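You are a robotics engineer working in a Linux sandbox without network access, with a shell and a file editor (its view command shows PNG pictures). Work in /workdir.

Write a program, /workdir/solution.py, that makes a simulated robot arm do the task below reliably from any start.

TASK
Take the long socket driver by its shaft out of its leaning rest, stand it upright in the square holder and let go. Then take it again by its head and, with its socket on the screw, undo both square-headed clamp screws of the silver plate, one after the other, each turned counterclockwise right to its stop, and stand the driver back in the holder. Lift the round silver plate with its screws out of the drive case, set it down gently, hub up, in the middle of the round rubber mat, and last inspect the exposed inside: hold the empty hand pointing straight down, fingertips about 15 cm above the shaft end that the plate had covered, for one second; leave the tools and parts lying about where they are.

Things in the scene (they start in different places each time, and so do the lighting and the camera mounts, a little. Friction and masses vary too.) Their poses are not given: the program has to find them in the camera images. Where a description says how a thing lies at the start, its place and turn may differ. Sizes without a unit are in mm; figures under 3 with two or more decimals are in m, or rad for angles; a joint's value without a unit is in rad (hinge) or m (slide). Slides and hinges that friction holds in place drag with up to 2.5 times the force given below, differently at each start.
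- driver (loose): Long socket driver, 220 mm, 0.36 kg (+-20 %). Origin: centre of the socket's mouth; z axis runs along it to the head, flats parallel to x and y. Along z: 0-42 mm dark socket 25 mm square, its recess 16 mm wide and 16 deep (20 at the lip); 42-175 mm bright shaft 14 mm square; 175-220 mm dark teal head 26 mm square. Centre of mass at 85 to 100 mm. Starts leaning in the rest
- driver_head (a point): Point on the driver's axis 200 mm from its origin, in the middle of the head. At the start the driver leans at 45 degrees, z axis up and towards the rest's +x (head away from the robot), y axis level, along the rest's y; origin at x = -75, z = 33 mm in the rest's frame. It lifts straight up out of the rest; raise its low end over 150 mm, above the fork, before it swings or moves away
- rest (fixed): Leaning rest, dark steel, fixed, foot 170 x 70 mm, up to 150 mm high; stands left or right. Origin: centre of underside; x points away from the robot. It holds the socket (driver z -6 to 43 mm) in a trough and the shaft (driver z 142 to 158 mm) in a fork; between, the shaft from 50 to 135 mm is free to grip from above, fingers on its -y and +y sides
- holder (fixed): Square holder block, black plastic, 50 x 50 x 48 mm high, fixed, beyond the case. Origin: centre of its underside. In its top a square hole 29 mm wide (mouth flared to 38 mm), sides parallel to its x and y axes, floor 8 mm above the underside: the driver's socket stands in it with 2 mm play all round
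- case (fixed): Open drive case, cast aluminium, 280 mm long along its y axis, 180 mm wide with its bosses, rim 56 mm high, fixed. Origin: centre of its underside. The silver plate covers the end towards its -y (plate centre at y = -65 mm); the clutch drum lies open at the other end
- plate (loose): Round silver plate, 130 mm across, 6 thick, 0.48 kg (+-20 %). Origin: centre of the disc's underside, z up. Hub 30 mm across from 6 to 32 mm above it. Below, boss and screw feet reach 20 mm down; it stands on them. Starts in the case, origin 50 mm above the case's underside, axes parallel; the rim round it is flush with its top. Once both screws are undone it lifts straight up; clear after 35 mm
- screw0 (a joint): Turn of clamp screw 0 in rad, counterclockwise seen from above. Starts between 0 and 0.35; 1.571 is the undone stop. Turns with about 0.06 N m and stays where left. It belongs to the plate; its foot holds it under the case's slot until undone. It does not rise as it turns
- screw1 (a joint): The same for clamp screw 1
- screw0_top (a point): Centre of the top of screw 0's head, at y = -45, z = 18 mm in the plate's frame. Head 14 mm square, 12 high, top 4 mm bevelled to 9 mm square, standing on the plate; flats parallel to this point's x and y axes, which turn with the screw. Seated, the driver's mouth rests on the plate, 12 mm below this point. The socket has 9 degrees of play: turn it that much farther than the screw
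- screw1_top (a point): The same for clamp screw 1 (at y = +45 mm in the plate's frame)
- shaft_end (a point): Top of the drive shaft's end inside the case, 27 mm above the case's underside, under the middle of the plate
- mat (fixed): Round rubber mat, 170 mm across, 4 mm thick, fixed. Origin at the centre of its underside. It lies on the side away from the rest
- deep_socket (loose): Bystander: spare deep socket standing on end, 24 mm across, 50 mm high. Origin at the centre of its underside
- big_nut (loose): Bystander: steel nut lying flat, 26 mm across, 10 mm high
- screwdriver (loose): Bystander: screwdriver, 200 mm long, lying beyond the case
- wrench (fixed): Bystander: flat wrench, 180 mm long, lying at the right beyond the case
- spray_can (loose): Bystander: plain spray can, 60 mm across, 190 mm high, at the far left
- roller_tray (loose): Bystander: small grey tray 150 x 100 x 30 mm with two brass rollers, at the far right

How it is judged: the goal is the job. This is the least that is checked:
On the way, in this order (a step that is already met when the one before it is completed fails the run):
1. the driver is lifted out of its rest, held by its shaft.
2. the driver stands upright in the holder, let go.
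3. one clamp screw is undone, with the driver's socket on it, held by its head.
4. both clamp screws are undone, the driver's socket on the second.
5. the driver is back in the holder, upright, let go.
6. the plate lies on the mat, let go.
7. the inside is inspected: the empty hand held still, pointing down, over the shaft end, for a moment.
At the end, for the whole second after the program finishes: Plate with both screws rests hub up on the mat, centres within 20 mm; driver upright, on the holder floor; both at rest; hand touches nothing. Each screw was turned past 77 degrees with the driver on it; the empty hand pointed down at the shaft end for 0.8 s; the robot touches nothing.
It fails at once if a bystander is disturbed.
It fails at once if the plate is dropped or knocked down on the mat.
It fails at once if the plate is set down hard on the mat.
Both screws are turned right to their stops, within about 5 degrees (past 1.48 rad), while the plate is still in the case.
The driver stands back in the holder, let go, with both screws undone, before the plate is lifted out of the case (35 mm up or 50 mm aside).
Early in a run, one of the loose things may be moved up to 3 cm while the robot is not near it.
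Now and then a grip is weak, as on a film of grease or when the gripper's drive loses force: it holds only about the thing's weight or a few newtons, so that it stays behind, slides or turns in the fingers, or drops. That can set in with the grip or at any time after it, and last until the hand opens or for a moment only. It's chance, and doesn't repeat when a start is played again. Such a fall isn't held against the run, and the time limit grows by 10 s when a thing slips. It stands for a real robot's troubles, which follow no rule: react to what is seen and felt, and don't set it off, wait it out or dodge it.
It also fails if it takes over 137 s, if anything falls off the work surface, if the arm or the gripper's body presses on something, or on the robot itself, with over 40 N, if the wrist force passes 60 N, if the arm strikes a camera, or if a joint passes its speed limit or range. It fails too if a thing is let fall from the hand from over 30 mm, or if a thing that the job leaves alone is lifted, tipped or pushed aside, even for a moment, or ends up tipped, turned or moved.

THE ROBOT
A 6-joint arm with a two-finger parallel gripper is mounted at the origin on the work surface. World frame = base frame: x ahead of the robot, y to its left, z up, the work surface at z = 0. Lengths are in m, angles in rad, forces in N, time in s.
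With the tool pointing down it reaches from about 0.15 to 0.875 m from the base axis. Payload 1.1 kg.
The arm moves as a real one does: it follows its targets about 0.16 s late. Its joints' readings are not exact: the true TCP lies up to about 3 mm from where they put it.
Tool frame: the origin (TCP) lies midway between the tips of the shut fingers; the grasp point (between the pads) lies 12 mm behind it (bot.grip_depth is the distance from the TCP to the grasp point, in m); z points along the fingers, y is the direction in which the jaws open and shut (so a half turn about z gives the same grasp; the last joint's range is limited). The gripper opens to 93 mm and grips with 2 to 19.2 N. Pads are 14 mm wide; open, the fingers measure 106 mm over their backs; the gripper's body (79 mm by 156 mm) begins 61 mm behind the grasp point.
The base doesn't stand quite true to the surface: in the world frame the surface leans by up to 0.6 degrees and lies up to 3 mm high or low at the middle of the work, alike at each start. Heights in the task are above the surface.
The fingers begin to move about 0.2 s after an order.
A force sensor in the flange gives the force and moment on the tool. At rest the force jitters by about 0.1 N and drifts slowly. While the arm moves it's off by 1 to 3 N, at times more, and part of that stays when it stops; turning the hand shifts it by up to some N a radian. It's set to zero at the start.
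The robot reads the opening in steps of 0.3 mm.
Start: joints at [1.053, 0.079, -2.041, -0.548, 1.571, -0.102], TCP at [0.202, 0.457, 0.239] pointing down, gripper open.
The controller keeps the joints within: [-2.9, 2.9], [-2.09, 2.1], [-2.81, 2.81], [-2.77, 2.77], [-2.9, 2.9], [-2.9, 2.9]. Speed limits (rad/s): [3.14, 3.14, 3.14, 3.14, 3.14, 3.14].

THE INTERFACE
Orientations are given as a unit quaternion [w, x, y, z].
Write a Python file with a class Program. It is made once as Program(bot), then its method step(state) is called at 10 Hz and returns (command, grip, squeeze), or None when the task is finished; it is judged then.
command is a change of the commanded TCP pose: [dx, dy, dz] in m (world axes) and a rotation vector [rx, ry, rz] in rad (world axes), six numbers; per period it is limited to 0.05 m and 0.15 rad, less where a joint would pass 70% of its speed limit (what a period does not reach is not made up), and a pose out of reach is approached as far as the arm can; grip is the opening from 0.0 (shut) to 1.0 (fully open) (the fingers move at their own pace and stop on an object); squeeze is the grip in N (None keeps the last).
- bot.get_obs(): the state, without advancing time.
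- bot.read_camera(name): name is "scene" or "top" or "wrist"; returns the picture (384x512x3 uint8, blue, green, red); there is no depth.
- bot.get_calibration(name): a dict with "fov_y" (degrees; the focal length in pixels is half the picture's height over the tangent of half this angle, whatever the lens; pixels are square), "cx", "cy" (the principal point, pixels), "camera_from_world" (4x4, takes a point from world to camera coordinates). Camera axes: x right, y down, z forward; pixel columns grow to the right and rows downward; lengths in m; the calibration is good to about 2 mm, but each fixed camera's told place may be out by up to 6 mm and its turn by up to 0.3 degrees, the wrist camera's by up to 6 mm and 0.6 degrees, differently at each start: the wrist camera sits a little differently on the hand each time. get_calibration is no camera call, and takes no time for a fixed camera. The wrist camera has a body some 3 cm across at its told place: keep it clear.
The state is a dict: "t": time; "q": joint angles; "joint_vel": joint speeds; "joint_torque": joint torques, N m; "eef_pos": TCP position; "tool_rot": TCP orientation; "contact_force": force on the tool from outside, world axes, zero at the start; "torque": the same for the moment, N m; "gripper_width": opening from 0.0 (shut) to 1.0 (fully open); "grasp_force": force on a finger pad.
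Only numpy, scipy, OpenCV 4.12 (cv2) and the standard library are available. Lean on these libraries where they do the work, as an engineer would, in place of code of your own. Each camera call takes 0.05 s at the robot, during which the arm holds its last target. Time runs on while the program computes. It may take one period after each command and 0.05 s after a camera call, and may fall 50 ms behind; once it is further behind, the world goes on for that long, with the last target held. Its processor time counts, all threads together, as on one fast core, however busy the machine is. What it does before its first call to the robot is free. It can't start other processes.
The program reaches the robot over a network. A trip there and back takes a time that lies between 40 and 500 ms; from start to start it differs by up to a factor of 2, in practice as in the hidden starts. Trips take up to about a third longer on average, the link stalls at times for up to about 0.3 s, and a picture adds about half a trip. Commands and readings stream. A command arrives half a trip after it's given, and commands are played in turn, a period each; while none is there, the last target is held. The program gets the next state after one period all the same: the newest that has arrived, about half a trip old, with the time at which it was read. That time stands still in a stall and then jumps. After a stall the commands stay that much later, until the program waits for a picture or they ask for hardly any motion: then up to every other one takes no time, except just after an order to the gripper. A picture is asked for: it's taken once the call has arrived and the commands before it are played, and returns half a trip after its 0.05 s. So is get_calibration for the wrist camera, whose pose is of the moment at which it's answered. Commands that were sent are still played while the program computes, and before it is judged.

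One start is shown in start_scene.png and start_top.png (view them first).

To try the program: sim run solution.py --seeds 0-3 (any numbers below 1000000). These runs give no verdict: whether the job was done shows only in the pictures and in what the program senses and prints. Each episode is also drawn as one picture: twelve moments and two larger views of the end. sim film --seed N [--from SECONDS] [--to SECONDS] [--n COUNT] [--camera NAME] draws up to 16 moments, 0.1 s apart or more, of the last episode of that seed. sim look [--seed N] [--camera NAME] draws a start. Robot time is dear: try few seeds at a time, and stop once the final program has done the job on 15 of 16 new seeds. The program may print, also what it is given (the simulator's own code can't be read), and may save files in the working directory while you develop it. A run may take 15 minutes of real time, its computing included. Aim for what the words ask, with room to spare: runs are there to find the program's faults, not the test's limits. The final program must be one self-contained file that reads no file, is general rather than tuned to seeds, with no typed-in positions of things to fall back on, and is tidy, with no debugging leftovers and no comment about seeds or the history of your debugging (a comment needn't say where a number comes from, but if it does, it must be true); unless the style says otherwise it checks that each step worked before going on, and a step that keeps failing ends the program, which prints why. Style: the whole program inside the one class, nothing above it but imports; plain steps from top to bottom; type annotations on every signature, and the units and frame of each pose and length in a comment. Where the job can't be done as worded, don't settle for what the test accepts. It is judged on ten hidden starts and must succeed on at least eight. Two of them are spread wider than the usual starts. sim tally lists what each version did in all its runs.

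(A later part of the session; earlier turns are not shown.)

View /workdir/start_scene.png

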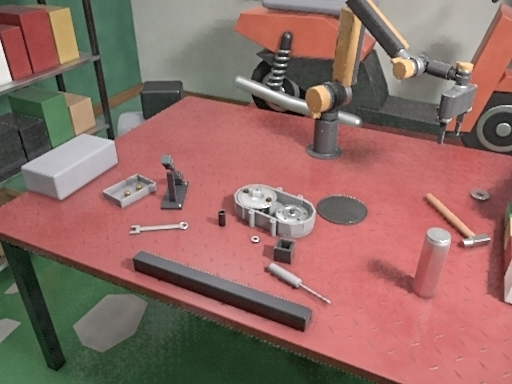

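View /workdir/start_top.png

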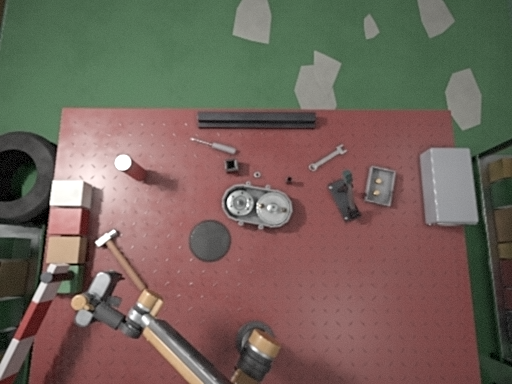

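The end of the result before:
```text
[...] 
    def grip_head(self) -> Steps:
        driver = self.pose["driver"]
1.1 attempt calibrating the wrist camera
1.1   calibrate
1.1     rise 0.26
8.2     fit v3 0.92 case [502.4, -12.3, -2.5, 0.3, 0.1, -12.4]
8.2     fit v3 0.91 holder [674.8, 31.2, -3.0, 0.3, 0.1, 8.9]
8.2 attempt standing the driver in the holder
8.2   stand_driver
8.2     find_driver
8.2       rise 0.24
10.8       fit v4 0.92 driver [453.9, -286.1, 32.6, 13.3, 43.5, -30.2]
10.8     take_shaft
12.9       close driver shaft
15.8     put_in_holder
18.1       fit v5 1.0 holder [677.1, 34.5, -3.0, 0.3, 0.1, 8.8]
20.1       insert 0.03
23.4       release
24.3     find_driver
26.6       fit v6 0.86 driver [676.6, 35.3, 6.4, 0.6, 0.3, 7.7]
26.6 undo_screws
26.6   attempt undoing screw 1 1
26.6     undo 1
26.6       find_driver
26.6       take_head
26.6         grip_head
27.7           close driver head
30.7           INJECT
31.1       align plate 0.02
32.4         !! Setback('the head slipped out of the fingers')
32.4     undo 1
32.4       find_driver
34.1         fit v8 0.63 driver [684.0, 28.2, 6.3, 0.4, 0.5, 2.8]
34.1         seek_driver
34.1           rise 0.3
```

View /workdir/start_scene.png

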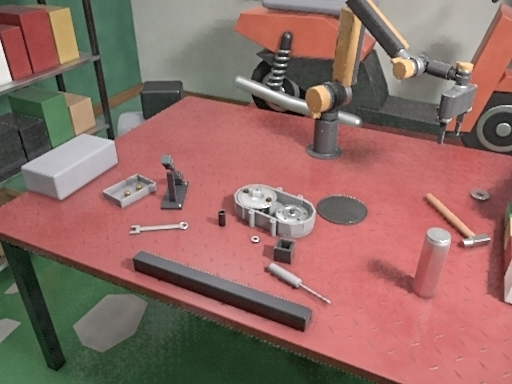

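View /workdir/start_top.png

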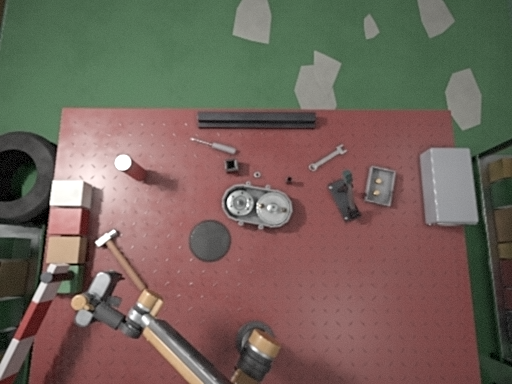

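View /workdir/d/m.png

```bash
cd /workdir && python3 tl.py e 816893 | tail -60; python3 tl.py e 824653 | tail -70
```

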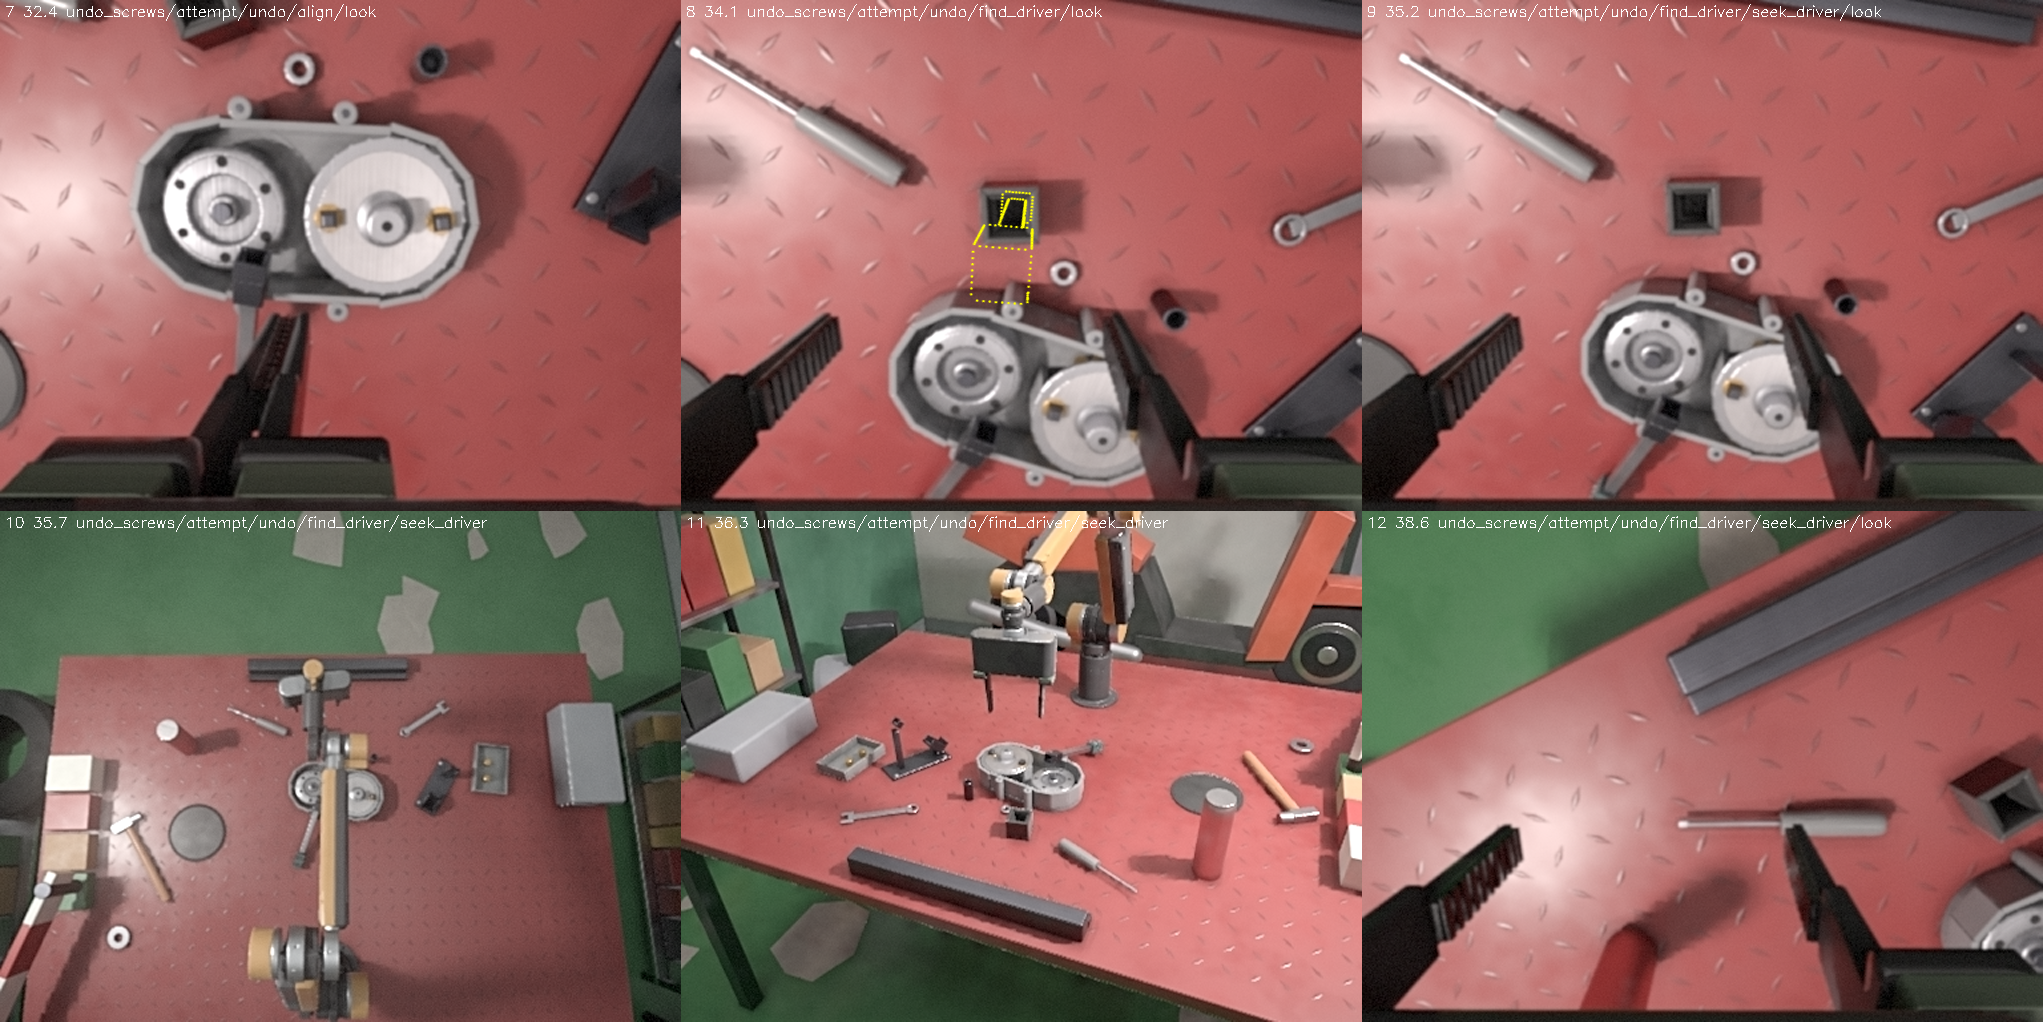

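```text
8.6   stand_driver
8.6     find_driver
8.6       rise 0.24
11.5       fit v4 0.89 driver [389.2, -226.8, 32.2, 6.8, 44.7, -14.8]
11.5     take_shaft
13.4       close driver shaft
16.4     put_in_holder
19.3       fit v5 0.64 holder [707.6, 151.0, -3.7, 0.3, 0.1, 9.2]
21.2       insert 0.03
24.8       release
25.7     find_driver
28.1       fit v6 0.8 driver [706.9, 152.1, 7.9, 0.4, 0.2, 4.5]
28.1 undo_screws
28.1   attempt undoing screw 1 1
28.1     undo 1
28.1       find_driver
28.1       take_head
28.1         grip_head
29.1           close driver head
32.6       align plate 0.02
34.2         fit v7 0.79 driver [532.5, 61.5, 72.9, 0.5, 0.3, 7.3]
34.2         fit v7 0.96 plate [523.4, 16.6, 46.8, 0.3, 0.2, -11.8]
34.6       insert 0.006
38.1         !! Setback('the socket did not seat')
38.1     undo 1
39.7       fit v8 0.96 plate [522.8, 15.3, 46.7, 0.3, 0.2, -12.0]
40.1       align plate 0.02
41.5         fit v9 0.75 driver [530.9, 59.4, 73.4, 0.4, 0.5, 2.1]
41.5         fit v9 0.97 plate [523.8, 16.7, 46.7, 0.3, 0.2, -11.5]
41.9       insert 0.006
45.3         !! Setback('the socket did not seat')
45.3     undo 1
45.3       stand_driver
45.3         put_in_holder
46.5           align holder 0.052
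48.1             fit v10 0.75 driver [706.7, 149.0, 56.2, -0.2, 0.3, 7.1]
48.1             fit v10 0.92 holder [704.4, 150.2, -3.7, 0.3, 0.1, 9.7]
48.3           insert 0.03
52.1           release
53.0         find_driver
54.2           fit v11 0.79 driver [703.7, 151.7, 8.1, 0.4, 0.2, 11.5]
54.2       take_head
54.2         grip_head
55.1           close driver head
60.1       fit v12 0.97 plate [523.7, 16.3, 46.8, 0.3, 0.2, -11.5]
60.6       align plate 0.02
62.2         fit v13 0.7 driver [536.8, 61.5, 73.4, 0.8, -0.5, 2.9]
62.2         fit v13 0.96 plate [523.3, 16.7, 46.7, 0.3, 0.2, -11.6]
63.4         fit v14 0.77 driver [530.2, 60.8, 72.3, 0.4, 0.8, 3.8]
63.4         fit v14 0.94 plate [523.7, 16.4, 46.8, 0.3, 0.2, -11.3]
63.7       insert 0.006
67.3         !! Setback('the socket did not seat')
67.3     undo 1
68.7       fit v15 0.98 plate [523.7, 16.1, 46.8, 0.3, 0.2, -11.7]
69.3       align plate 0.02
70.8         fit v16 0.71 driver [535.4, 60.3, 73.3, 0.4, -0.6, 3.7]
70.8         fit v16 0.95 plate [523.3, 16.7, 46.8, 0.3, 0.2, -11.5]
71.2       insert 0.006
74.8         !! Setback('the socket did not seat')
74.8     !! RuntimeError('undoing screw 1 failed 4 times')
54.0       turn_to_stop 0.21079632679489646 0.3
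59.1         -> True
59.1       renew_weak_grip
60.0   attempt undoing screw 0 0
60.0     undo 0
60.6       align plate 0.02
61.9         fit v12 0.91 driver [526.3, -169.3, 73.0, 0.0, 0.8, 21.0]
61.9         fit v12 0.93 plate [525.2, -123.6, 47.0, 0.3, 0.1, 14.3]
63.4         fit v13 0.83 driver [536.8, -166.8, 72.4, 0.5, -0.1, 27.6]
63.4         fit v13 0.96 plate [525.4, -123.2, 47.0, 0.3, 0.1, 14.3]
63.7       insert 0.006
66.0       renew_weak_grip
66.0       turn_to_stop 1.3407963267948966 0.9
71.6         -> True
71.6       renew_weak_grip
72.5   attempt putting the driver back
72.5     stand_driver
72.5       put_in_holder
74.9         align holder 0.052
76.3           fit v14 0.75 driver [677.1, 51.7, 57.2, 0.4, 3.1, 3.4]
76.3           fit v14 0.84 holder [686.6, 49.9, -3.4, 0.3, 0.2, 0.4]
77.7           fit v15 0.77 driver [688.7, 50.0, 56.4, 0.2, -0.7, 0.6]
77.7           fit v15 0.86 holder [687.0, 50.0, -3.4, 0.3, 0.2, 0.4]
77.9         insert 0.03
80.0           !! Setback('the socket did not seat')
80.0     stand_driver
80.0       put_in_holder
80.5         align holder 0.052
82.0           fit v16 0.78 driver [684.2, 49.5, 56.9, 0.3, 1.0, 0.9]
82.0           fit v16 0.81 holder [686.6, 50.0, -3.4, 0.3, 0.2, 0.3]
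82.2         insert 0.03
84.3           !! Setback('the socket did not seat')
84.3     stand_driver
84.3       put_in_holder
84.7         align holder 0.052
86.2           fit v17 0.77 driver [686.7, 49.9, 56.6, 0.2, 0.1, 0.0]
86.2           fit v17 0.83 holder [686.6, 50.1, -3.4, 0.3, 0.2, 0.2]
86.5         insert 0.03
89.8         release
90.8       find_driver
91.8         fit v18 0.78 driver [688.2, 48.7, 7.2, 0.5, 0.3, -0.8]
91.8 attempt moving the plate to the mat
91.8   move_plate
91.8     find_plate
91.8       rise 0.25
94.9       fit v19 0.92 plate [521.7, -124.4, 47.3, 0.3, 0.1, 18.8]
94.9       -> namespace(
94.9     take_plate
96.0       close plate hub
99.6     lay_plate
99.7           !! Setback('the hub slipped out of the fingers')
99.7   move_plate
99.7     find_plate
100.8       fit v20 0.4 plate [522.3, -127.7, 47.3, 0.3, 0.1, 24.4]
102.3       fit v21 0.65 plate [515.4, 5.2, 59.6, 7.9, 2.7, 8.1]
104.4       fit v22 0.48 plate [514.4, 8.7, 55.0, 11.3, -4.4, 8.3]
104.4       !! Setback('the plate is not to be seen hub up')
104.4   move_plate
104.4     find_plate
105.5       fit v23 0.38 plate [512.3, 12.4, 55.1, 11.5, -3.6, 0.5]
106.9       fit v24 0.62 plate [504.0, 25.7, 45.7, -17.4, -19.1, 22.1]
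108.7       fit v25 0.54 plate [502.2, 26.7, 43.2, -15.3, -15.7, 24.6]
108.7       !! Setback('the plate is not to be seen hub up')
108.7   move_plate
108.7     find_plate
110.0       fit v26 0.45 plate [502.6, 22.4, 44.9, -15.1, -15.9, 23.3]
111.5       fit v27 0.64 plate [500.3, 26.2, 44.4, -19.5, -8.5, 39.2]
113.2       fit v28 0.51 plate [502.0, 28.3, 35.7, -15.6, -12.5, 38.5]
113.2       !! Setback('the plate is not to be seen hub up')
113.2   !! RuntimeError('moving the plate to the mat failed 4 times')
```

```bash
cd /workdir && cat > t12.py <<'E'
from tl import *
I=[]
for k,idx in (('815249',(6,9,10,11)),('814958',(5,6,7,8)),('824653',(20,21,22,19))):
    R=load(k)
    for i in idx:
        V=R['V'][i];im=V['image'];c=cv2.GaussianBlur(im.astype(np.float32),(0,0),1);B,G,Rr=c.transpose(2,0,1)
        teal=((G-Rr)-2*np.abs(G-B))/(G+Rr+20)
        gold=(np.minimum(G,Rr)-B)/(G+B+20)
        o=im.copy();o[teal>.02]=(255,255,0);o[gold>.12]=(255,0,255)
        cv2.putText(o,f"{k} {i}",(4,16),0,.5,(255,255,255));I.append(o)
tile(I,4)
E
python3 t12.py
```

View /workdir/d/m.png

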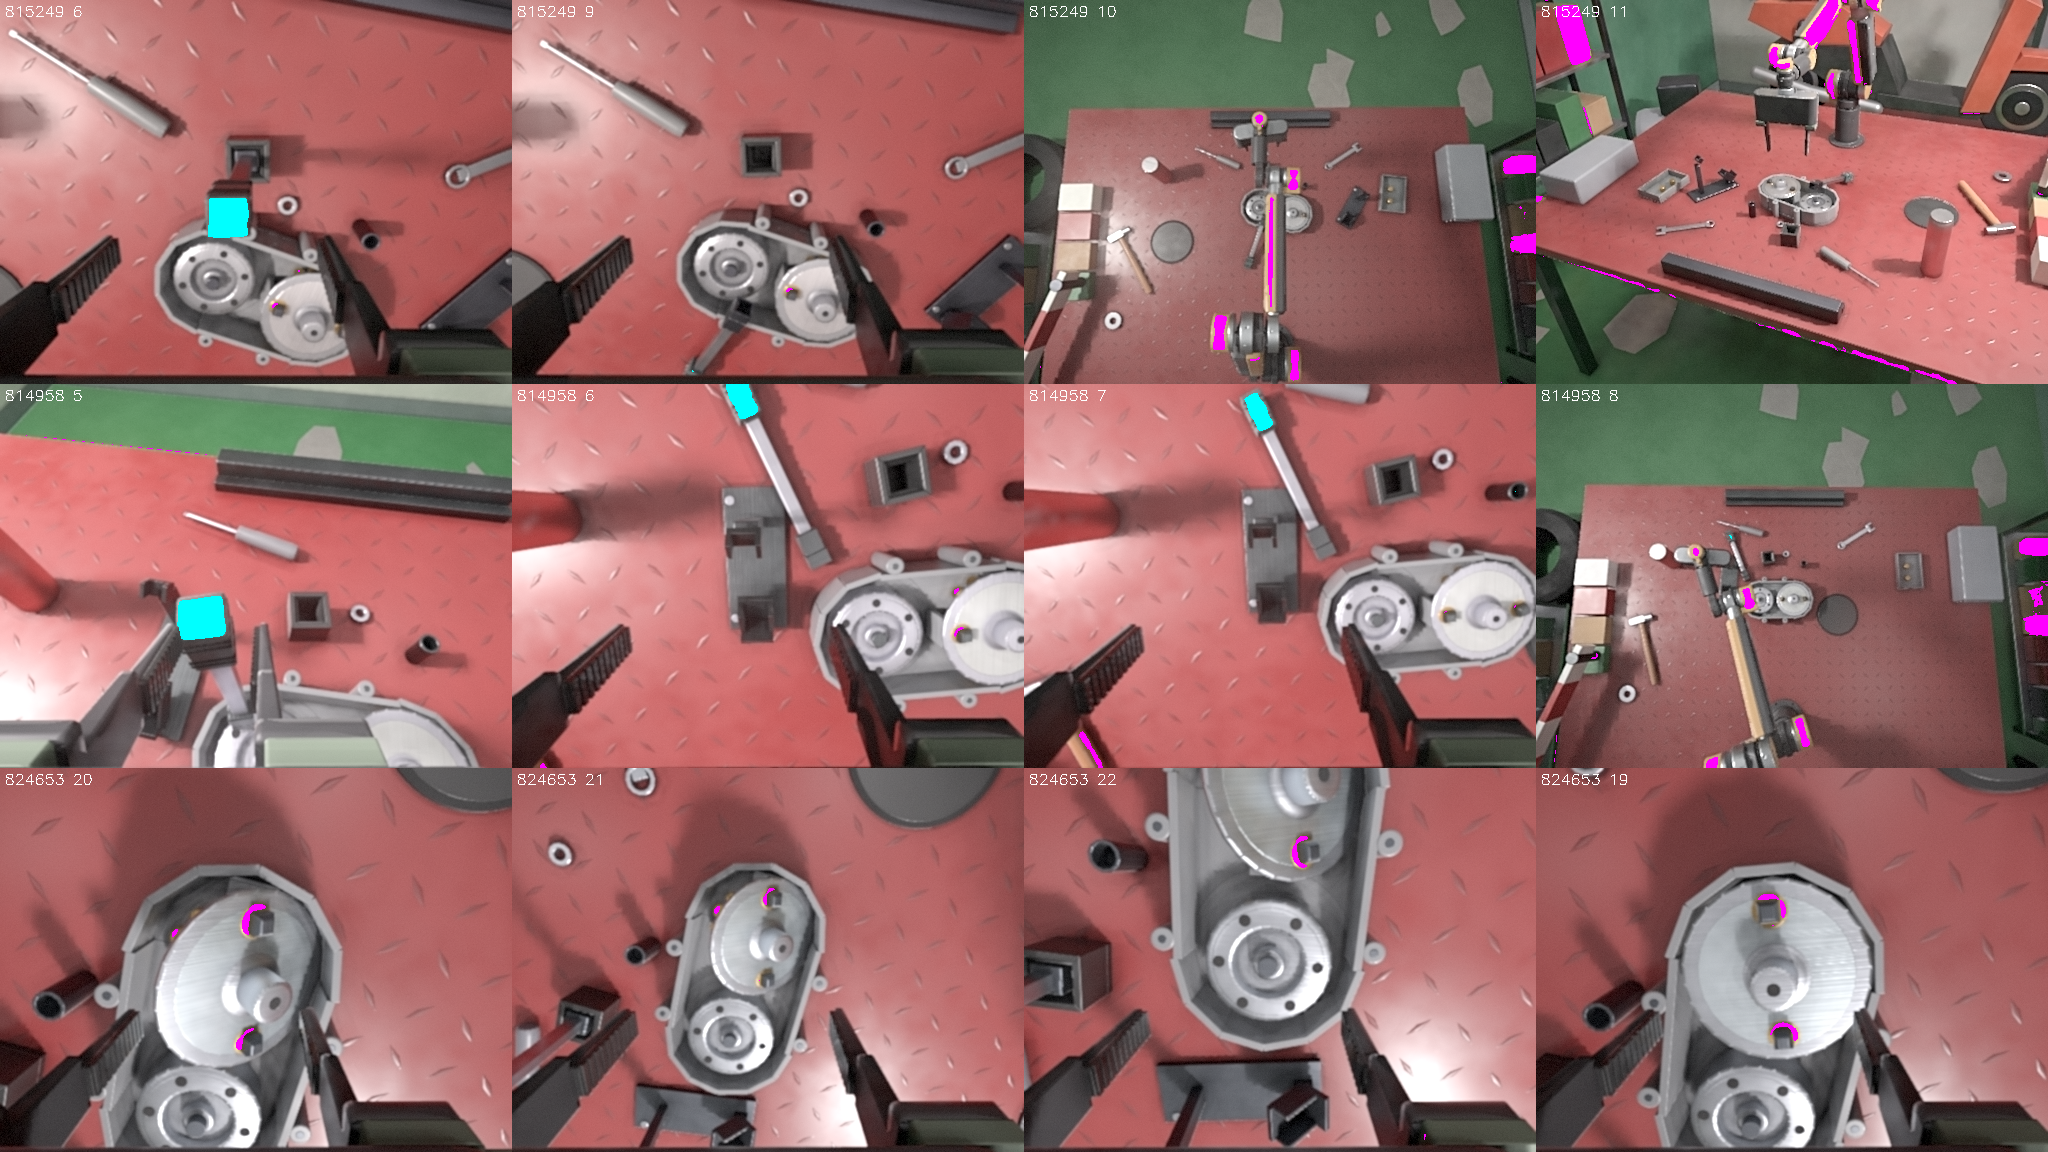

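```bash
cd /workdir && cp solution.py d/v3.py && cat > ed.py <<'E'
import re
s=open('solution.py').read()
def rep(a,b,n=1):
    global s
    assert s.count(a)==n,(a,s.count(a)); s=s.replace(a,b)
def between(a,b,new):
    global s
    i=s.index(a);j=s.index(b,i); s=s[:i]+new+s[j:]

rep('''        self.pose: dict[str, np.ndarray] = {}  # world frame; "camera" is in the tool frame
        self.screw_turn = [0.0, 0.0]  # rad, plate frame
        self.undone = [False, False]
        self.driver_located = False
''','''        self.pose: dict[str, np.ndarray] = {}  # world frame, a held thing's as it last lay; "camera": tool frame
        self.told_camera = np.eye(4)  # the wrist camera as calibrated, tool frame
        self.turned = [False, False]
        self.undone = [False, False]
        self.driver_is = "expected"  # at its pose; or "measured" there, or "lost" near it
''')
rep('''self.lens["wrist"]["camera_from_world"] @ self.tool())  # tool frame
        self.pose["camera"] = self.told_camera
''','''self.lens["wrist"]["camera_from_world"] @ self.tool())
''')
rep('''        rest = self.pick("rest", poses, self.agreement(views, edges, poses) + self.teal(views, heads, 1.5))''',
'''        rest = self.pick("rest", poses, self.agreement(views, edges, poses) + self.tinted(views, "not red", heads, 1.5))''')
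rep('''
        self.pose["plate"] = self.pose["case"] @ self.plate_in_case
        self.screw_turn = [self.read_screw(views, index, 0.05, 0.30) for index in (0, 1)]
''','''        self.pose["plate"] = self.pose["case"] @ self.plate_in_case
''')

between('    def find_driver(','    def take_head(','''    def find_driver(self) -> Steps:
        """Measure the driver where it last stood or leant, and seek it if it is not there."""
        self.gap = self.OPENING
        if self.driver_is == "expected":
            self.driver_is = "measured" if (yield from self.measure_driver()) else "lost"
        if self.driver_is == "lost":
            yield from self.seek_driver()
            self.driver_is = "measured"

    def measure_driver(self) -> Steps:
        """Fit the driver's pose from above, standing or in its rest; return whether it was seen there."""
        driver, rest = self.pose["driver"], self.pose["rest"]
        if self.lean("driver") < 0.2:
            x, y, z = (driver @ self.frame(z=0.26))[:3, 3]  # m, world: 4 cm above the head
            yaw = self.yaw(driver) + self.quarter_turn(driver, np.arctan2(y, x))
            if self.target[2, 3] < z - 0.02:
                yield from self.move(self.hand(*self.target[:2, 3], z, yaw), turn=1.1)
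            yield from self.move(self.hand(x, y, z, yaw))
            views = [(yield from self.look())]
            self.search(views, "driver", self.grid((0.007, 0.007, 0, 0, 0, 0.18), 0.0005, 0.03))
            support = self.refine(views, "driver", (0.002, 0.002, 0.0003, 0.005, 0.005, 0.1))
        elif abs(self.lean("driver") - np.pi / 4) < 0.1:
            yield from self.rise(0.24)
            yield from self.move(self.hand(*rest[:2, 3], 0.24, self.yaw(rest), 0.07))
            views = [(yield from self.look())]
            self.pose["driver"] = self.shifted(rest, z=self.pose["case"][2, 3]) @ self.driver_in_rest
            self.search(views, "driver", self.grid((0.024, 0.024, 0, 0, 0, 0.16), 0.002, 0.016), 2.0, rest)
            self.search(views, "driver", self.grid((0.004, 0.002, 0.003, 0, 0, 0.02), 0.0007, 0.007), 1.0, rest)
            support = self.refine(views, "driver", (0.002, 0.002, 0.002, 0.015, 0.005, 0.015))
        else:
            return False
        head = self.carry(self.pose["driver"], np.array([[0, 0, 0.219]]))  # m, world
        return support > self.SEEN and self.tinted(views, "not red", head, 3.0)[0] > 0.05

    def seek_driver(self) -> Steps:
        """Find a fallen driver: first its teal head, then the direction in which the shaft runs from it."""
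        x, y = self.pose["driver"][:2, 3]  # m, world
        spots = (self.frame(x, y, 0.03) @ self.grid((0.35, 0.35, 0, 0, 0, 0), 0.005))[:, :3, 3]  # m, world
        yield from self.rise(0.31)
        for ahead in (-0.06, -0.2, 0.08):  # m, world x
            yield from self.move(self.hand(np.clip(x + ahead, 0.25, 0.68), y, 0.31, 0.0))
            scores = self.tinted([(yield from self.look())], "teal", spots, 3.0, 1.0)
            if scores.max() > 0.05:
                break
        else:
            raise self.Setback("the driver's head is not to be seen")
        x, y, _ = spots[np.argmax(scores)]
        views = yield from self.look_twice(x, y, 0.30)
        spots = (self.frame(x, y, 0.11) @ self.grid((0.08, 0.08, 0.104, 0, 0, 0), 0.004))[:, :3, 3]  # m, world
        scores = self.tinted(views, "teal", spots, 7.0, 1.0)
        head = spots[scores >= scores.max() - 0.1 * abs(scores.max())].mean(0)  # m, world

        angles = list(itertools.product(range(0, 360, 3), range(0, 125, 4), (0, 45)))  # deg: heading, lean, roll
        turns = Rotation.from_euler("ZYZ", angles, degrees=True).as_rotvec()
        poses = self.frame(*head) @ self.frames(np.pad(turns, ((0, 0), (3, 0)))) @ self.frame(z=-0.2)
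        poses = poses[(poses[:, 2, 3] > -0.01) & (poses[:, 2, 3] < 0.13)]  # m: the mouth rests on something
        scores = self.agreement(views, self.edges["driver"], poses, 2.5)
        guesses = []
        for _ in range(5):
            self.pose["driver"] = poses[np.argmax(scores)]
            scores[poses[:, :3, 2] @ self.pose["driver"][:3, 2] > 0.985] = -1
            for size in (1.0, 0.5):
                middle = self.pose["driver"] @ self.frame(z=0.15)
                span = np.multiply((0.006, 0.006, 0.009, 0.06, 0.06, 0), size)
                self.search(views, "driver", self.grid(span, 0.003 * size, 0.03 * size), 2 * size, middle)
                score = self.search(views, "driver", self.grid((0.001, 0.001, 0, 0, 0, 0.78), 0.001, 0.13))
            guesses.append((score, self.pose["driver"]))
        self.pose["driver"] = max(guesses, key=lambda guess: guess[0])[1]
        if self.refine(views, "driver", (0.003, 0.003, 0.003, 0.02, 0.02, 0.1)) < 0.55:
            raise self.Setback("the fallen driver does not match its model")

    def shaft_grasp(self, slant: float) -> np.ndarray:
        """The hand on the shaft from above, at slant (rad) to the driver's axis and pointing towards the socket."""
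        turns = [self.pose["driver"] @ self.frame(rz=quarter * np.pi / 2) for quarter in range(4)]
        driver = self.pose["driver"] = min(turns, key=lambda pose: pose[2, 0])  # y level, x downwards
        grasp = driver @ self.frame(z=0.105, ry=-slant) @ self.frame(rx=np.pi)
        shallow = 0.004 if self.lean("driver") > 1.2 else 0.0  # m; keeps the fingertips off the surface
        return grasp @ self.frame(z=self.bot.grip_depth - shallow)

    def take_shaft(self) -> Steps:
        """Grip the shaft at a slant, which lets the hand stand the driver up, and lift it."""
        if self.lean("driver") > 1.65 or abs(self.wrist_turn(self.shaft_grasp(1.0))) > 2.0:
            yield from self.lay_crosswise()
        yield from self.lift_shaft(self.shaft_grasp(0.97 if self.lean("driver") > 1.2 else 0.82))
        if abs(self.wrist_turn(self.target)) > 1.2:
            halfway = self.frame(*self.target[:3, 3], rz=self.wrist_turn(self.target) / 2)
            halfway[:3, :3] = halfway[:3, :3] @ self.target[:3, :3]
            yield from self.move(halfway, turn=1.0)

    def lift_shaft(self, grasp: np.ndarray) -> Steps:
        """Grip the shaft and lift the driver's low end above the fork."""
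        self.gap = 0.045
        yield from self.move(self.shifted(grasp, z=max(0.04, 0.15 - grasp[2, 3])), 0.25, 1.0)
        yield from self.move(self.shifted(grasp, z=0.02), 0.12)
        yield from self.move(grasp, 0.05)
        yield from self.close("driver", "shaft")
        yield from self.move(self.shifted(self.target, z=0.025), 0.06)
        low_end = min(self.carried()[2, 3], (self.carried() @ self.frame(z=0.22))[2, 3])  # m, world z
        yield from self.move(self.shifted(self.target, z=0.18 - low_end), 0.2)

    def lay_crosswise(self) -> Steps:
        """Lay a driver that has fallen awkwardly on the bare surface before the case, its head towards the mat."""
        grasps = [self.shaft_grasp(np.pi / 2) @ self.frame(rz=turn) for turn in (0, np.pi)]
        yield from self.lift_shaft(min(grasps, key=lambda grasp: abs(self.wrist_turn(grasp))))
        case, mat = self.pose["case"], self.pose["mat"]
        spot = self.frame(max(case[0, 3] - 0.2, 0.25), case[1, 3], rz=np.sign(mat[1, 3] - case[1, 3]) * np.pi / 2)
        lying = self.on_surface(spot) @ self.frame(-0.13, 0, 0.0125, ry=np.pi / 2)
        yield from self.carry_to(self.shifted(lying, z=0.15))
        yield from self.carry_to(self.shifted(lying, z=0.004), 0.15)
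        self.pose["driver"] = lying
        yield from self.release()
        yield from self.rise(0.12)

''')

between('        if self.grip == "shaft":\n            # The fingers','        yield from self.insert(self.pose["holder"]','''        if self.grip == "shaft":
            aside = 0.08 if self.carried()[1, 3] > y else -0.12  # m, towards where the driver comes from
            yield from self.sight("holder", self.pose["holder"] @ seat @ self.frame(-0.13, aside, 0.165))
            yield from self.carry_to(self.shifted(self.pose["holder"] @ seat, z=0.15))
        else:
            yield from self.sight("holder", self.short_of(self.pose["holder"] @ seat, 0.045, 0.095))
        yield from self.carry_to(self.shifted(self.pose["holder"] @ seat, z=0.055), 0.15)
''')

between('        # With the hand along the plate','    def renew_weak_grip','''        # With the hand along the plate's x axis the driver hides neither the hub nor the other screw.
        x, y = self.pose["plate"][:2, 3]  # m, world
        screw = self.frame(0, self.SCREW_Y[index], 0.006,  # the driver seated on the screw at turn 0, plate frame
                           rz=self.quarter_turn(self.pose["plate"], np.arctan2(y, x) - 0.3))
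        view = yield from self.sight("plate", self.short_of(self.pose["plate"] @ screw @ self.frame(rz=0.17), 0.025, 0.047))

        # A square head looks the same after a quarter turn: once turned, it is taken to be nearer the stop.
        low, high = (0.12, 1.68) if self.turned[index] else (0.03, 0.32)
        start = min(self.read_screw(view, index, low, high), np.pi / 2)
        seat = self.pose["plate"] @ screw @ self.frame(rz=start - np.pi / 2 * (start > np.pi / 4))
        yield from self.carry_to(self.shifted(seat, z=0.028), 0.1)
        yield from self.insert(seat, 0.006)
        yield from self.renew_weak_grip()
        self.turned[index] = True
        self.undone[index] = yield from self.turn_to_stop(np.pi / 2 - start)
        yield from self.renew_weak_grip()
        yield from self.move(self.shifted(self.target, z=0.047), 0.08)
        if not self.undone[index]:
            raise self.Setback("the screw was not felt to reach its stop")

    def turn_to_stop(self, angle: float) -> Steps:
        """Turn a screw by angle (rad) plus the play of socket and plate, unload the socket; return whether it bore."""
        seated, height, widest = self.carried(), self.tool()[2, 3], 0.0
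        for command in itertools.chain(self.carry_to(seated @ self.frame(rz=angle + 0.15), turn=0.9),
                                       self.carry_to(seated @ self.frame(rz=angle + 0.36), turn=0.3), self.settle()):
            yield command
            widest = max(widest, self.width())  # a head that turns in the fingers prises them apart
        pushing, risen = self.state["torque"][2], self.tool()[2, 3] - height
        yield from self.carry_to(seated @ self.frame(rz=angle + 0.04), turn=0.8)
        yield from self.settle()
        self.pose["driver"] = self.pose["driver"] @ self.frame(rz=angle + 0.04)
        print("turn", np.round([angle, self.state["torque"][2] - pushing, risen * 1e3, widest * 1e3], 2).tolist())  # DEBUG
        return self.state["torque"][2] - pushing > 0.1 and risen < 0.003 and widest < self.WIDTH["head"] + 0.003

''')
rep('''views: Sequence[View], index: int, low: float, high: float) -> float:
        """The turn of a screw's head between low and high (rad, plate frame) that best fits the pictures."""''',
'''view: View, index: int, low: float, high: float) -> float:
        """The turn of a screw's head between low and high (rad, plate frame) that best fits a picture."""''')
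rep('self.agreement(views, self.edges["screw"], tops, 0.5)','self.agreement([view], self.edges["screw"], tops, 0.5)')

between('    def plate_in_place','    def plate_grasp','''    def plate_in_case_seat(self) -> bool:
        origin = (self.pose["case"] @ self.plate_in_case - self.pose["plate"])[:3, 3]  # m, world
        return self.lean("plate") < 0.1 and np.linalg.norm(origin) < 0.008

''')
s=s.replace('plate_in_case_seat','plate_in_place')
between('    def find_plate','    def lay_plate','''    def find_plate(self) -> Steps:
        """Measure the plate where it last was, and seek it if it is not there; return the picture."""
        self.gap = self.OPENING
        view = yield from self.look_at_plate()
        if self.measure_fixed(view, "plate", 0.003) < 0.75:
            yield from self.seek_plate()
            view = yield from self.look_at_plate()
            if self.measure_fixed(view, "plate", 0.003) < self.SEEN:
                raise self.Setback("the plate is not to be seen hub up")
        return view

    def look_at_plate(self) -> Steps:
        x, y, z = self.pose["plate"][:3, 3]  # m, world
        yaw = self.yaw(self.plate_grasp(0))
        if np.linalg.norm(self.target[:2, 3] - [x, y]) > 0.03:
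            yield from self.rise(0.25)
            yield from self.move(self.hand(x, y, self.target[2, 3], yaw))
        yield from self.move(self.hand(x, y, max(z + 0.07, 0.12), yaw), 0.3)
        return (yield from self.look())

    def seek_plate(self) -> Steps:
        """Find a fallen plate: first the brass collars of its screws, then its tilt about them."""
        x, y = self.pose["plate"][:2, 3]  # m, world
        yield from self.rise(0.25)
        views = yield from self.look_twice(x, y, 0.25)
        poses = self.frame(x, y, 0.048) @ self.grid((0.12, 0.12, 0.032, 0, 0, np.pi / 2), 0.008, 0.16)
        collars = sum(self.tinted(views, "brass", (poses @ [0, side, 0.008, 1])[:, :3], 6.0) for side in self.SCREW_Y)
        poses = (poses[np.argsort(-collars)[:300], None] @ self.grid((0, 0, 0, 0.45, 0.75, 0), 1, 0.15)).reshape(-1, 4, 4)
        self.pose["plate"] = poses[np.argmax(self.agreement(views, self.edges["plate"], poses, 2.5))]
        for size in (1.0, 0.4):
            span = np.multiply((0.006, 0.006, 0.009, 0.12, 0.12, 0.12), size)
            self.search(views, "plate", self.grid(span, 0.003 * size, 0.06 * size), 2 * size)
        if self.refine(views, "plate", (0.003, 0.003, 0.005, 0.1, 0.1, 0.05)) < 0.55:
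            raise self.Setback("the fallen plate does not match its model")

    def take_plate(self, view: View) -> Steps:
        in_place = self.plate_in_place()
        if in_place:
            turns = [self.read_screw(view, index, -np.pi / 4, np.pi / 4) for index in (0, 1)]
            print("screws", np.round(np.degrees(turns), 1))  # DEBUG
            self.undone = [abs(turn) < 0.09 for turn in turns]
            if not all(self.undone):
                yield from self.rise(0.27)
                raise self.Setback("a screw is short of its stop")
        self.gap = 0.055
        yield from self.move(self.plate_grasp(0.045), 0.15)
        yield from self.move(self.plate_grasp(0.012), 0.08)
        free = self.state["contact_force"][2]
        yield from self.close("plate", "hub")

        # Pushing on the screws' stops has turned the plate; its feet pass the slots when it is square with the case.
        plate, heading = self.carried(), self.yaw(self.pose["case"])
        skew = heading - self.yaw(plate) - self.quarter_turn(plate, heading) if in_place else 0.0
        for wiggle in (0.0, 0.08, -0.08):
            yield from self.carry_to(plate @ self.frame(rz=skew + wiggle), 0.03, 0.5)
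            yield from self.move(self.shifted(self.target, z=0.012), 0.03)
            yield from self.settle()
            print("lift", round(skew, 2), round(free - self.state["contact_force"][2], 1))  # DEBUG
            if free - self.state["contact_force"][2] < 11:
                break
        else:
            yield from self.carry_to(plate, 0.03, 0.5)
            yield from self.release()
            yield from self.rise(0.27)
            self.undone = [not in_place] * 2
            raise self.Setback("the plate does not come free")
        yield from self.move(self.shifted(self.target, z=0.02), 0.05)
        yield from self.move(self.shifted(self.target, z=max(0.105 - self.carried()[2, 3], 0.0)), 0.1)

''')
rep('''round(1e3 * (self.tool() @ self.in_hand - seat)[2, 3], 1))''','''round(1e3 * (self.tool() @ self.in_hand - seat)[2, 3], 1))  # DEBUG''')
rep('''        self.driver_located = False
        self.missed_seats = 0
''','''        self.driver_is = "expected"
        self.missed_seats = 0
''')
rep('''            if part == "hub" and np.linalg.norm((self.tool() - self.pose["plate"])[:2, 3]) > 0.02:
                self.pose["plate"] = self.tool() @ self.in_hand
''','''            name, fell_from = "plate" if part == "hub" else "driver", self.tool() @ self.in_hand
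            if np.linalg.norm((fell_from - self.pose[name])[:2, 3]) > 0.02:  # m: no longer over its last place
                self.pose[name] = fell_from
                self.driver_is = "lost" if name == "driver" else self.driver_is
''')
between('    def align(','    def measure_fixed','''    def short_of(self, seat: np.ndarray, back: float, height: float) -> np.ndarray:
        """A pose back (m) towards the robot from a seat and height (m) above it."""
        x, y = -back * seat[:2, 3] / np.linalg.norm(seat[:2, 3])  # m, world
        return self.shifted(seat, x, y, height)

    def sight(self, name: str, standoff: np.ndarray) -> Steps:
        """Hold the driver where it does not hide a thing and measure both in one picture, which is returned."""
        yield from self.carry_to(standoff)
        view = yield from self.look()
        self.measure_held(view)
        self.measure_fixed(view, name)
        return view

    def insert(self, seat: np.ndarray, entry: float) -> Steps:
        """Lower the driver until it bears on its seat, with a check entry (m) above it, where it has just gone in."""
        self.pose["driver"] = seat
        free = self.state["contact_force"][2]
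        yield from self.carry_to(self.shifted(seat, z=entry), 0.035)
        for depth in (0.0015, 0.004, 0.007, None):  # m below the seat
            yield from self.settle()
            push = self.state["contact_force"][2] - free
            above = (self.tool() @ self.in_hand - seat)[2, 3]  # m
            print("insert", self.grip, depth, round(push, 1), round(above * 1e3, 1), np.round(self.state["contact_force"][:2], 1))  # DEBUG
            if push > 2.5 and above < 0.7 * entry:
                yield from self.move(self.shifted(self.target, z=self.tool()[2, 3] - self.target[2, 3] + 0.0003))
                return
            if push > 12 or depth is None:
                break
            yield from self.carry_to(self.shifted(seat, z=-depth), 0.04)
        yield from self.move(self.shifted(self.target, z=seat[2, 3] + 0.06 - self.carried()[2, 3]), 0.08)
        self.missed_seats += 1
        raise self.Setback("the socket did not seat")

    def measure_held(self, view: View) -> None:
        """Update the driver's pose in the hand; where the pads hold it is kept unless it has clearly slid."""
        self.check_grip()
        along = np.linalg.inv(self.in_hand)[2] @ [0, 0, -self.bot.grip_depth, 1]  # m, z of the pads, driver frame
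        pads = view.tool @ self.in_hand @ self.frame(z=along)
        blur, roll = (0.7, 0.012) if self.grip == "head" else (2.5, 0.0)  # pixels, rad
        edges = self.visible(view, "held")

        def best(moves: np.ndarray, doubt: float) -> tuple[float, np.ndarray]:
            """The best score and pose among moves about the pads, less doubt per m that the mouth is moved."""
            poses = pads @ moves.reshape(-1, 4, 4) @ self.frame(z=-along)
            scores = self.agreement([view], edges, poses, blur)
            scores -= doubt * np.linalg.norm((poses - view.held)[:, :3, 3], axis=1)
            return scores.max(), poses[np.argmax(scores)]

        score, driver = best(self.grid((0.003, 0, 0, roll, 0.05, 0), 0.001, 0.004), 4.0)
        slides = self.frame(z=-0.025) @ self.grid((0, 0, 0.04, 0, 0, 0), 0.001)
        slid_score, slid = best(self.grid((0.002, 0, 0, 0, 0.3, 0), 0.002, 0.006)[:, None] @ slides, 0.0)
        print("held", round(score, 2), round(slid_score - score, 2), np.round(1e3 * (np.linalg.inv(view.held) @ driver)[:3, 3], 1), np.round(1e3 * (np.linalg.inv(view.held) @ slid)[:3, 3], 1))  # DEBUG
        if slid_score > score + 0.07 and np.linalg.norm((slid - driver)[:3, 3]) > 0.005:  # m
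            print(f"{self.state['t']:.1f} s: the driver has slid in the fingers")
            driver = slid
        view.held = driver
        self.in_hand = np.linalg.inv(view.tool) @ driver

''')
rep('''        start, end = self.target @ centre, goal @ centre
''','''        while abs(winding := self.wrist_turn(goal) - self.wrist_turn(self.target)) > 2.6:
            yield from self.move(self.target @ self.frame(rz=np.sign(winding)))  # the short way could pass the limit
        start, end = self.target @ centre, goal @ centre
''')
rep('''        self.target = view.tool
        return view
''','''        self.target = view.tool
        return view

    def look_twice(self, x: float, y: float, height: float) -> Steps:
        """Take wrist pictures of a world point (m) from two sides, the TCP at height (m, world z)."""
        views = []
        for side in (-1, 1):
            yield from self.move(self.hand(x - 0.03, y + 0.03 * side, height, np.arctan2(y, x) + 0.8 * side))
            views.append((yield from self.look()))
        return views
''')
rep('''# m, world: the wrist, 51 mm left of the arm's plane''','''# m, world: the wrist, which lies 51 mm off the arm's plane''')
rep('''            "disc": np.concatenate(disc),\n''','')
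rep('''            "rest": self.line(''','''            "held": np.concatenate([self.prism(12.2, 0, 42, 2), self.prism(12.4, 175.4, 219.5, 6), *shaft]),
            "rest": self.line(''')
rep('''        # Square prisms that hide''','''        shaft = [self.line([(x, y, 50), (x, y, 175)], 10) for x in (-7, 7) for y in (-7, 7)]
        # Square prisms that hide''')
rep('''        lens = self.lens[name]
        return self.View(''','''        blue, green, red = colour.transpose(2, 0, 1)
        tints = {"not red": green - red, "teal": green - red - 2 * np.abs(green - blue), "brass": np.minimum(green, red) - blue}
        lens = self.lens[name]
        return self.View(''')
rep('''            redness=(colour[..., 2] - colour[..., 1]) / (colour[..., 2] + colour[..., 1] + 20),
''','''            tints={tint: level / (red + green + 20) for tint, level in tints.items()},
''')
rep('''held={"driver": self.tool() @ self.in_hand} if self.grip in ("shaft", "head") else {})''','''held=self.tool() @ self.in_hand if self.grip in ("shaft", "head") else None)  # the driver's pose''')
rep('''        return view.tool if name == "fingers" else self.pose[name]''','''        """The pose of an edge model at the moment of a picture."""
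        return view.tool if name == "fingers" else view.held if name == "held" else self.pose[name]''')
rep('''            base = pose if other == name else view.held.get(other, self.pose[other])
            boxes += [(base, np.array([[-half, -half, low], [half, half, high]]) / 1000,
                       -0.0002 if other == name else 0.002) for half, low, high in prisms]
''','''            other = "held" if other == "driver" and view.held is not None else other
            margin = 0.002 if other != name else -0.0006 if name == "held" else -0.0002
            boxes += [(self.placed(view, other), np.array([[-half, -half, low], [half, half, high]]) / 1000, margin)
                      for half, low, high in prisms]
''')
rep('''    def teal(self, views: Sequence[View], points: np.ndarray, blur: float, most: float = 0.2) -> np.ndarray:
        """How teal the pictures are at world points (m), from -most to most; blur is in pixels."""''',
'''    def tinted(self, views: Sequence[View], tint: str, points: np.ndarray, blur: float, most: float = 0.2) -> np.ndarray:
        """How strongly the pictures show a tint at world points (m), from -0.2 to most; blur is in pixels."""''')
rep('np.maximum(-4 * view.redness, -0.2)','np.maximum(4 * view.tints[tint], -0.2)')
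rep('self.sample(view.redness,','self.sample(view.tints["not red"],')
open('solution.py','w').write(s)
E
python3 ed.py && python3 -c "import solution" && cat > t13.py <<'E'
from tl import *
for f in sorted(glob.glob('d/r_*'))[8:]:
    R=pickle.load(open(f,'rb'))
    for i,V in enumerate(R['V']):
        if V.get('grip') in('head','shaft') and V['state']['gripper_width']>.1:
            p,v=mk(V,'before')
            if p.grip=='head': p.in_hand=p.frame(z=.1825,rx=np.pi);v.held=v.tool@p.in_hand
            print(f[-10:-4],i,p.grip,V['where'].split('/')[-3][:8],len(p.visible(v,'held')),end=' ');t=time.time();p.measure_held(v)
print(time.time()-t)
R=load('824653');p,v=mk(R['V'][21]);v2=mk(R['V'][20])[1]
def lt(*a):
    return [v2,v]
    yield
p.look_twice=lt;p.target[2,3]=.3;t=time.time()
try: list(p.seek_plate())
except Exception as e: print(e)
print(vec(p.pose['plate']),time.time()-t);tile([draw(p,x,['plate'],1.5) for x in (v,v2)],2)
E
python3 t13.py
```

View /workdir/d/m.png

```text
904535 5 shaft stand_dr 76 held 0.36 -0.0 [1. 0. 0.] [-0.6 -0.   0. ]
904535 7 head undo 172 held 0.47 -0.0 [-0.2  0.   0. ] [-0.8 -0.  -2. ]
904535 8 head undo 172 held 0.52 0.01 [-1.  0.  0.] [-2.  0. -2.]
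904535 9 head put_in_h 172 held 0.32 -0.02 [-3.4  1.6  0. ] [-2.3 -0.   1. ]
904535 10 head put_in_h 172 held 0.4 -0.0 [ 3.2 -1.6  0. ] [-2.3  0.   1. ]
950497 5 shaft stand_dr 84 held 0.4 0.01 [ 1.6 -0.   0. ] [1.4 0.  0. ]
950497 7 head undo 180 held 0.54 -0.04 [-2.4 -1.6  0. ] [-2.3  0.   0. ]
950497 8 head undo 180 held 0.51 -0.03 [-1.6  0.8  0. ] [-1.2  0.   0. ]
950497 9 head undo 180 held 0.48 -0.02 [-0.8  0.8  0. ] [ 0.  0. -1.]
950497 10 head put_in_h 172 held 0.39 0.03 [-4.8  0.8  0.1] [-4.4  0.  -4. ]
954968 5 shaft stand_dr 63 held 0.36 0.03 [1. 0. 0.] [-1.9 -0.  -3.9]
954968 7 head undo 180 held 0.47 -0.0 [-0.8 -0.8  0. ] [-1.2  0.   0. ]
954968 8 head undo 179 held 0.42 0.02 [-0.6  0.   0. ] [-1.2  0.  -2. ]
954968 9 head put_in_h 171 held 0.47 0.03 [-1.8 -0.8  0. ] [-3.2 -0.  -5. ]
965882 5 shaft stand_dr 69 held 0.32 0.11 [5.8 0.  0.1] [ 5.3 -0.  -4. ]
965882 7 head undo 171 held 0.46 0.02 [-0.8  0.   0. ] [-2. -0. -3.]
965882 8 head undo 171 held 0.47 0.01 [0.6 0.8 0. ] [ 1.5 -0.  -3. ]
965882 9 head put_in_h 171 held 0.43 0.02 [-3.   0.8  0. ] [ 2.8  0.  -4.9]
814958 5 shaft stand_dr 119 held -0.01 0.21 [8.3 0.  0.1] [34.5  0.  -0.1]
17.7 s: the driver has slid in the fingers
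814958 12 shaft stand_dr 60 held 0.37 0.01 [-0.1  0.   0. ] [-1.4 -0.   1. ]
814958 15 head undo 179 held 0.43 0.03 [ 1.2 -1.6  0. ] [ 0.4  0.  -7. ]
814958 16 head undo 179 held 0.41 0.04 [ 1.2 -1.6  0. ] [ 0.4 -0.  -7. ]
814958 17 head undo 171 held 0.49 0.03 [0.8 0.  0. ] [ 0.  0. -4.]
814958 18 head undo 171 held 0.42 0.04 [ 1.2 -0.8  0. ] [ 0.  0. -4.]
814958 19 head put_in_h 171 held 0.31 0.01 [-1.  -0.8  0. ] [-2. -0. -7.]
815249 5 shaft stand_dr 63 held 0.33 0.08 [ 0.2 -0.   0. ] [ 2.6 -0.  -3. ]
816893 5 shaft stand_dr 68 held 0.35 0.09 [3.2 0.  0. ] [ 5.3  0.  -5.9]
19.3 s: the driver has slid in the fingers
816893 7 head undo 173 held 0.43 0.02 [-0.6 -1.6  0. ] [ -3.8  -0.  -15. ]
816893 8 head attempt 173 held 0.56 0.04 [-1.2 -0.8  0. ] [-3.2 -0.  -8. ]
816893 9 head undo 173 held 0.45 0.03 [-0.4 -0.8  0. ] [ -4.1   0.  -10.9]
816893 10 head put_in_h 173 held 0.27 0.01 [-1.2 -1.6  0. ] [-3.2 -0.  -4. ]
816893 12 head attempt 165 held 0.6 0.06 [ 1.8 -0.8  0. ] [ -0.8  -0.  -10. ]
816893 13 head undo 165 held 0.42 0.06 [4.5 0.8 0.1] [ -0.8   0.  -12. ]
816893 14 head undo 165 held 0.44 0.07 [ 1.4 -0.8  0. ] [ -0.8   0.  -12. ]
816893 15 head attempt 165 held 0.58 0.06 [ 3. -0.  0.] [  1.7  -0.  -11. ]
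816893 16 head undo 165 held 0.46 0.07 [ 4.6 -0.8  0. ] [  2.9  -0.  -10.9]
70.8 s: the driver has slid in the fingers
824653 5 shaft stand_dr 78 held 0.34 0.05 [1.4 0.  0. ] [-1.3 -0.  -1. ]
824653 7 head undo 172 held 0.49 0.02 [-0.8 -1.6  0. ] [ -3.3  -0.  -16. ]
824653 8 head attempt 180 held 0.47 -0.13 [-0.8  2.3  0. ] [ 0.9 -0.   4. ]
824653 9 head undo 180 held 0.4 -0.12 [-0.2  2.3  0. ] [ 0.8 -0.  -2. ]
824653 10 head undo 180 held 0.43 -0.12 [-0.2  2.3  0. ] [ 4.4  0.  -3. ]
824653 11 head undo 180 held 0.46 -0.15 [-0.2  1.6  0. ] [-0.4  0.  -2. ]
824653 12 head undo 180 held 0.5 -0.06 [-2.7  1.6  0.1] [-1.5 -0.  -2. ]
824653 13 head undo 180 held 0.33 -0.02 [-1.   2.3  0.1] [-1.5  0.  -2. ]
824653 14 head put_in_h 180 held 0.26 0.01 [-2.8  0.8  0.1] [-2.4  0.  -3. ]
824653 15 head put_in_h 180 held 0.34 0.05 [-3.5 -0.8  0.1] [-3.5  0.  -3. ]
824653 16 head put_in_h 172 held 0.33 0.02 [-5.9  0.8  0.2] [-6.   0.  -4.9]
824653 17 head put_in_h 172 held 0.3 0.05 [-6.1  0.   0.2] [-6.   0.  -4.9]
0.03484225273132324
[ 512.54 -123.73   52.6    -1.64  -35.79   14.01] 0.2829244136810303
```

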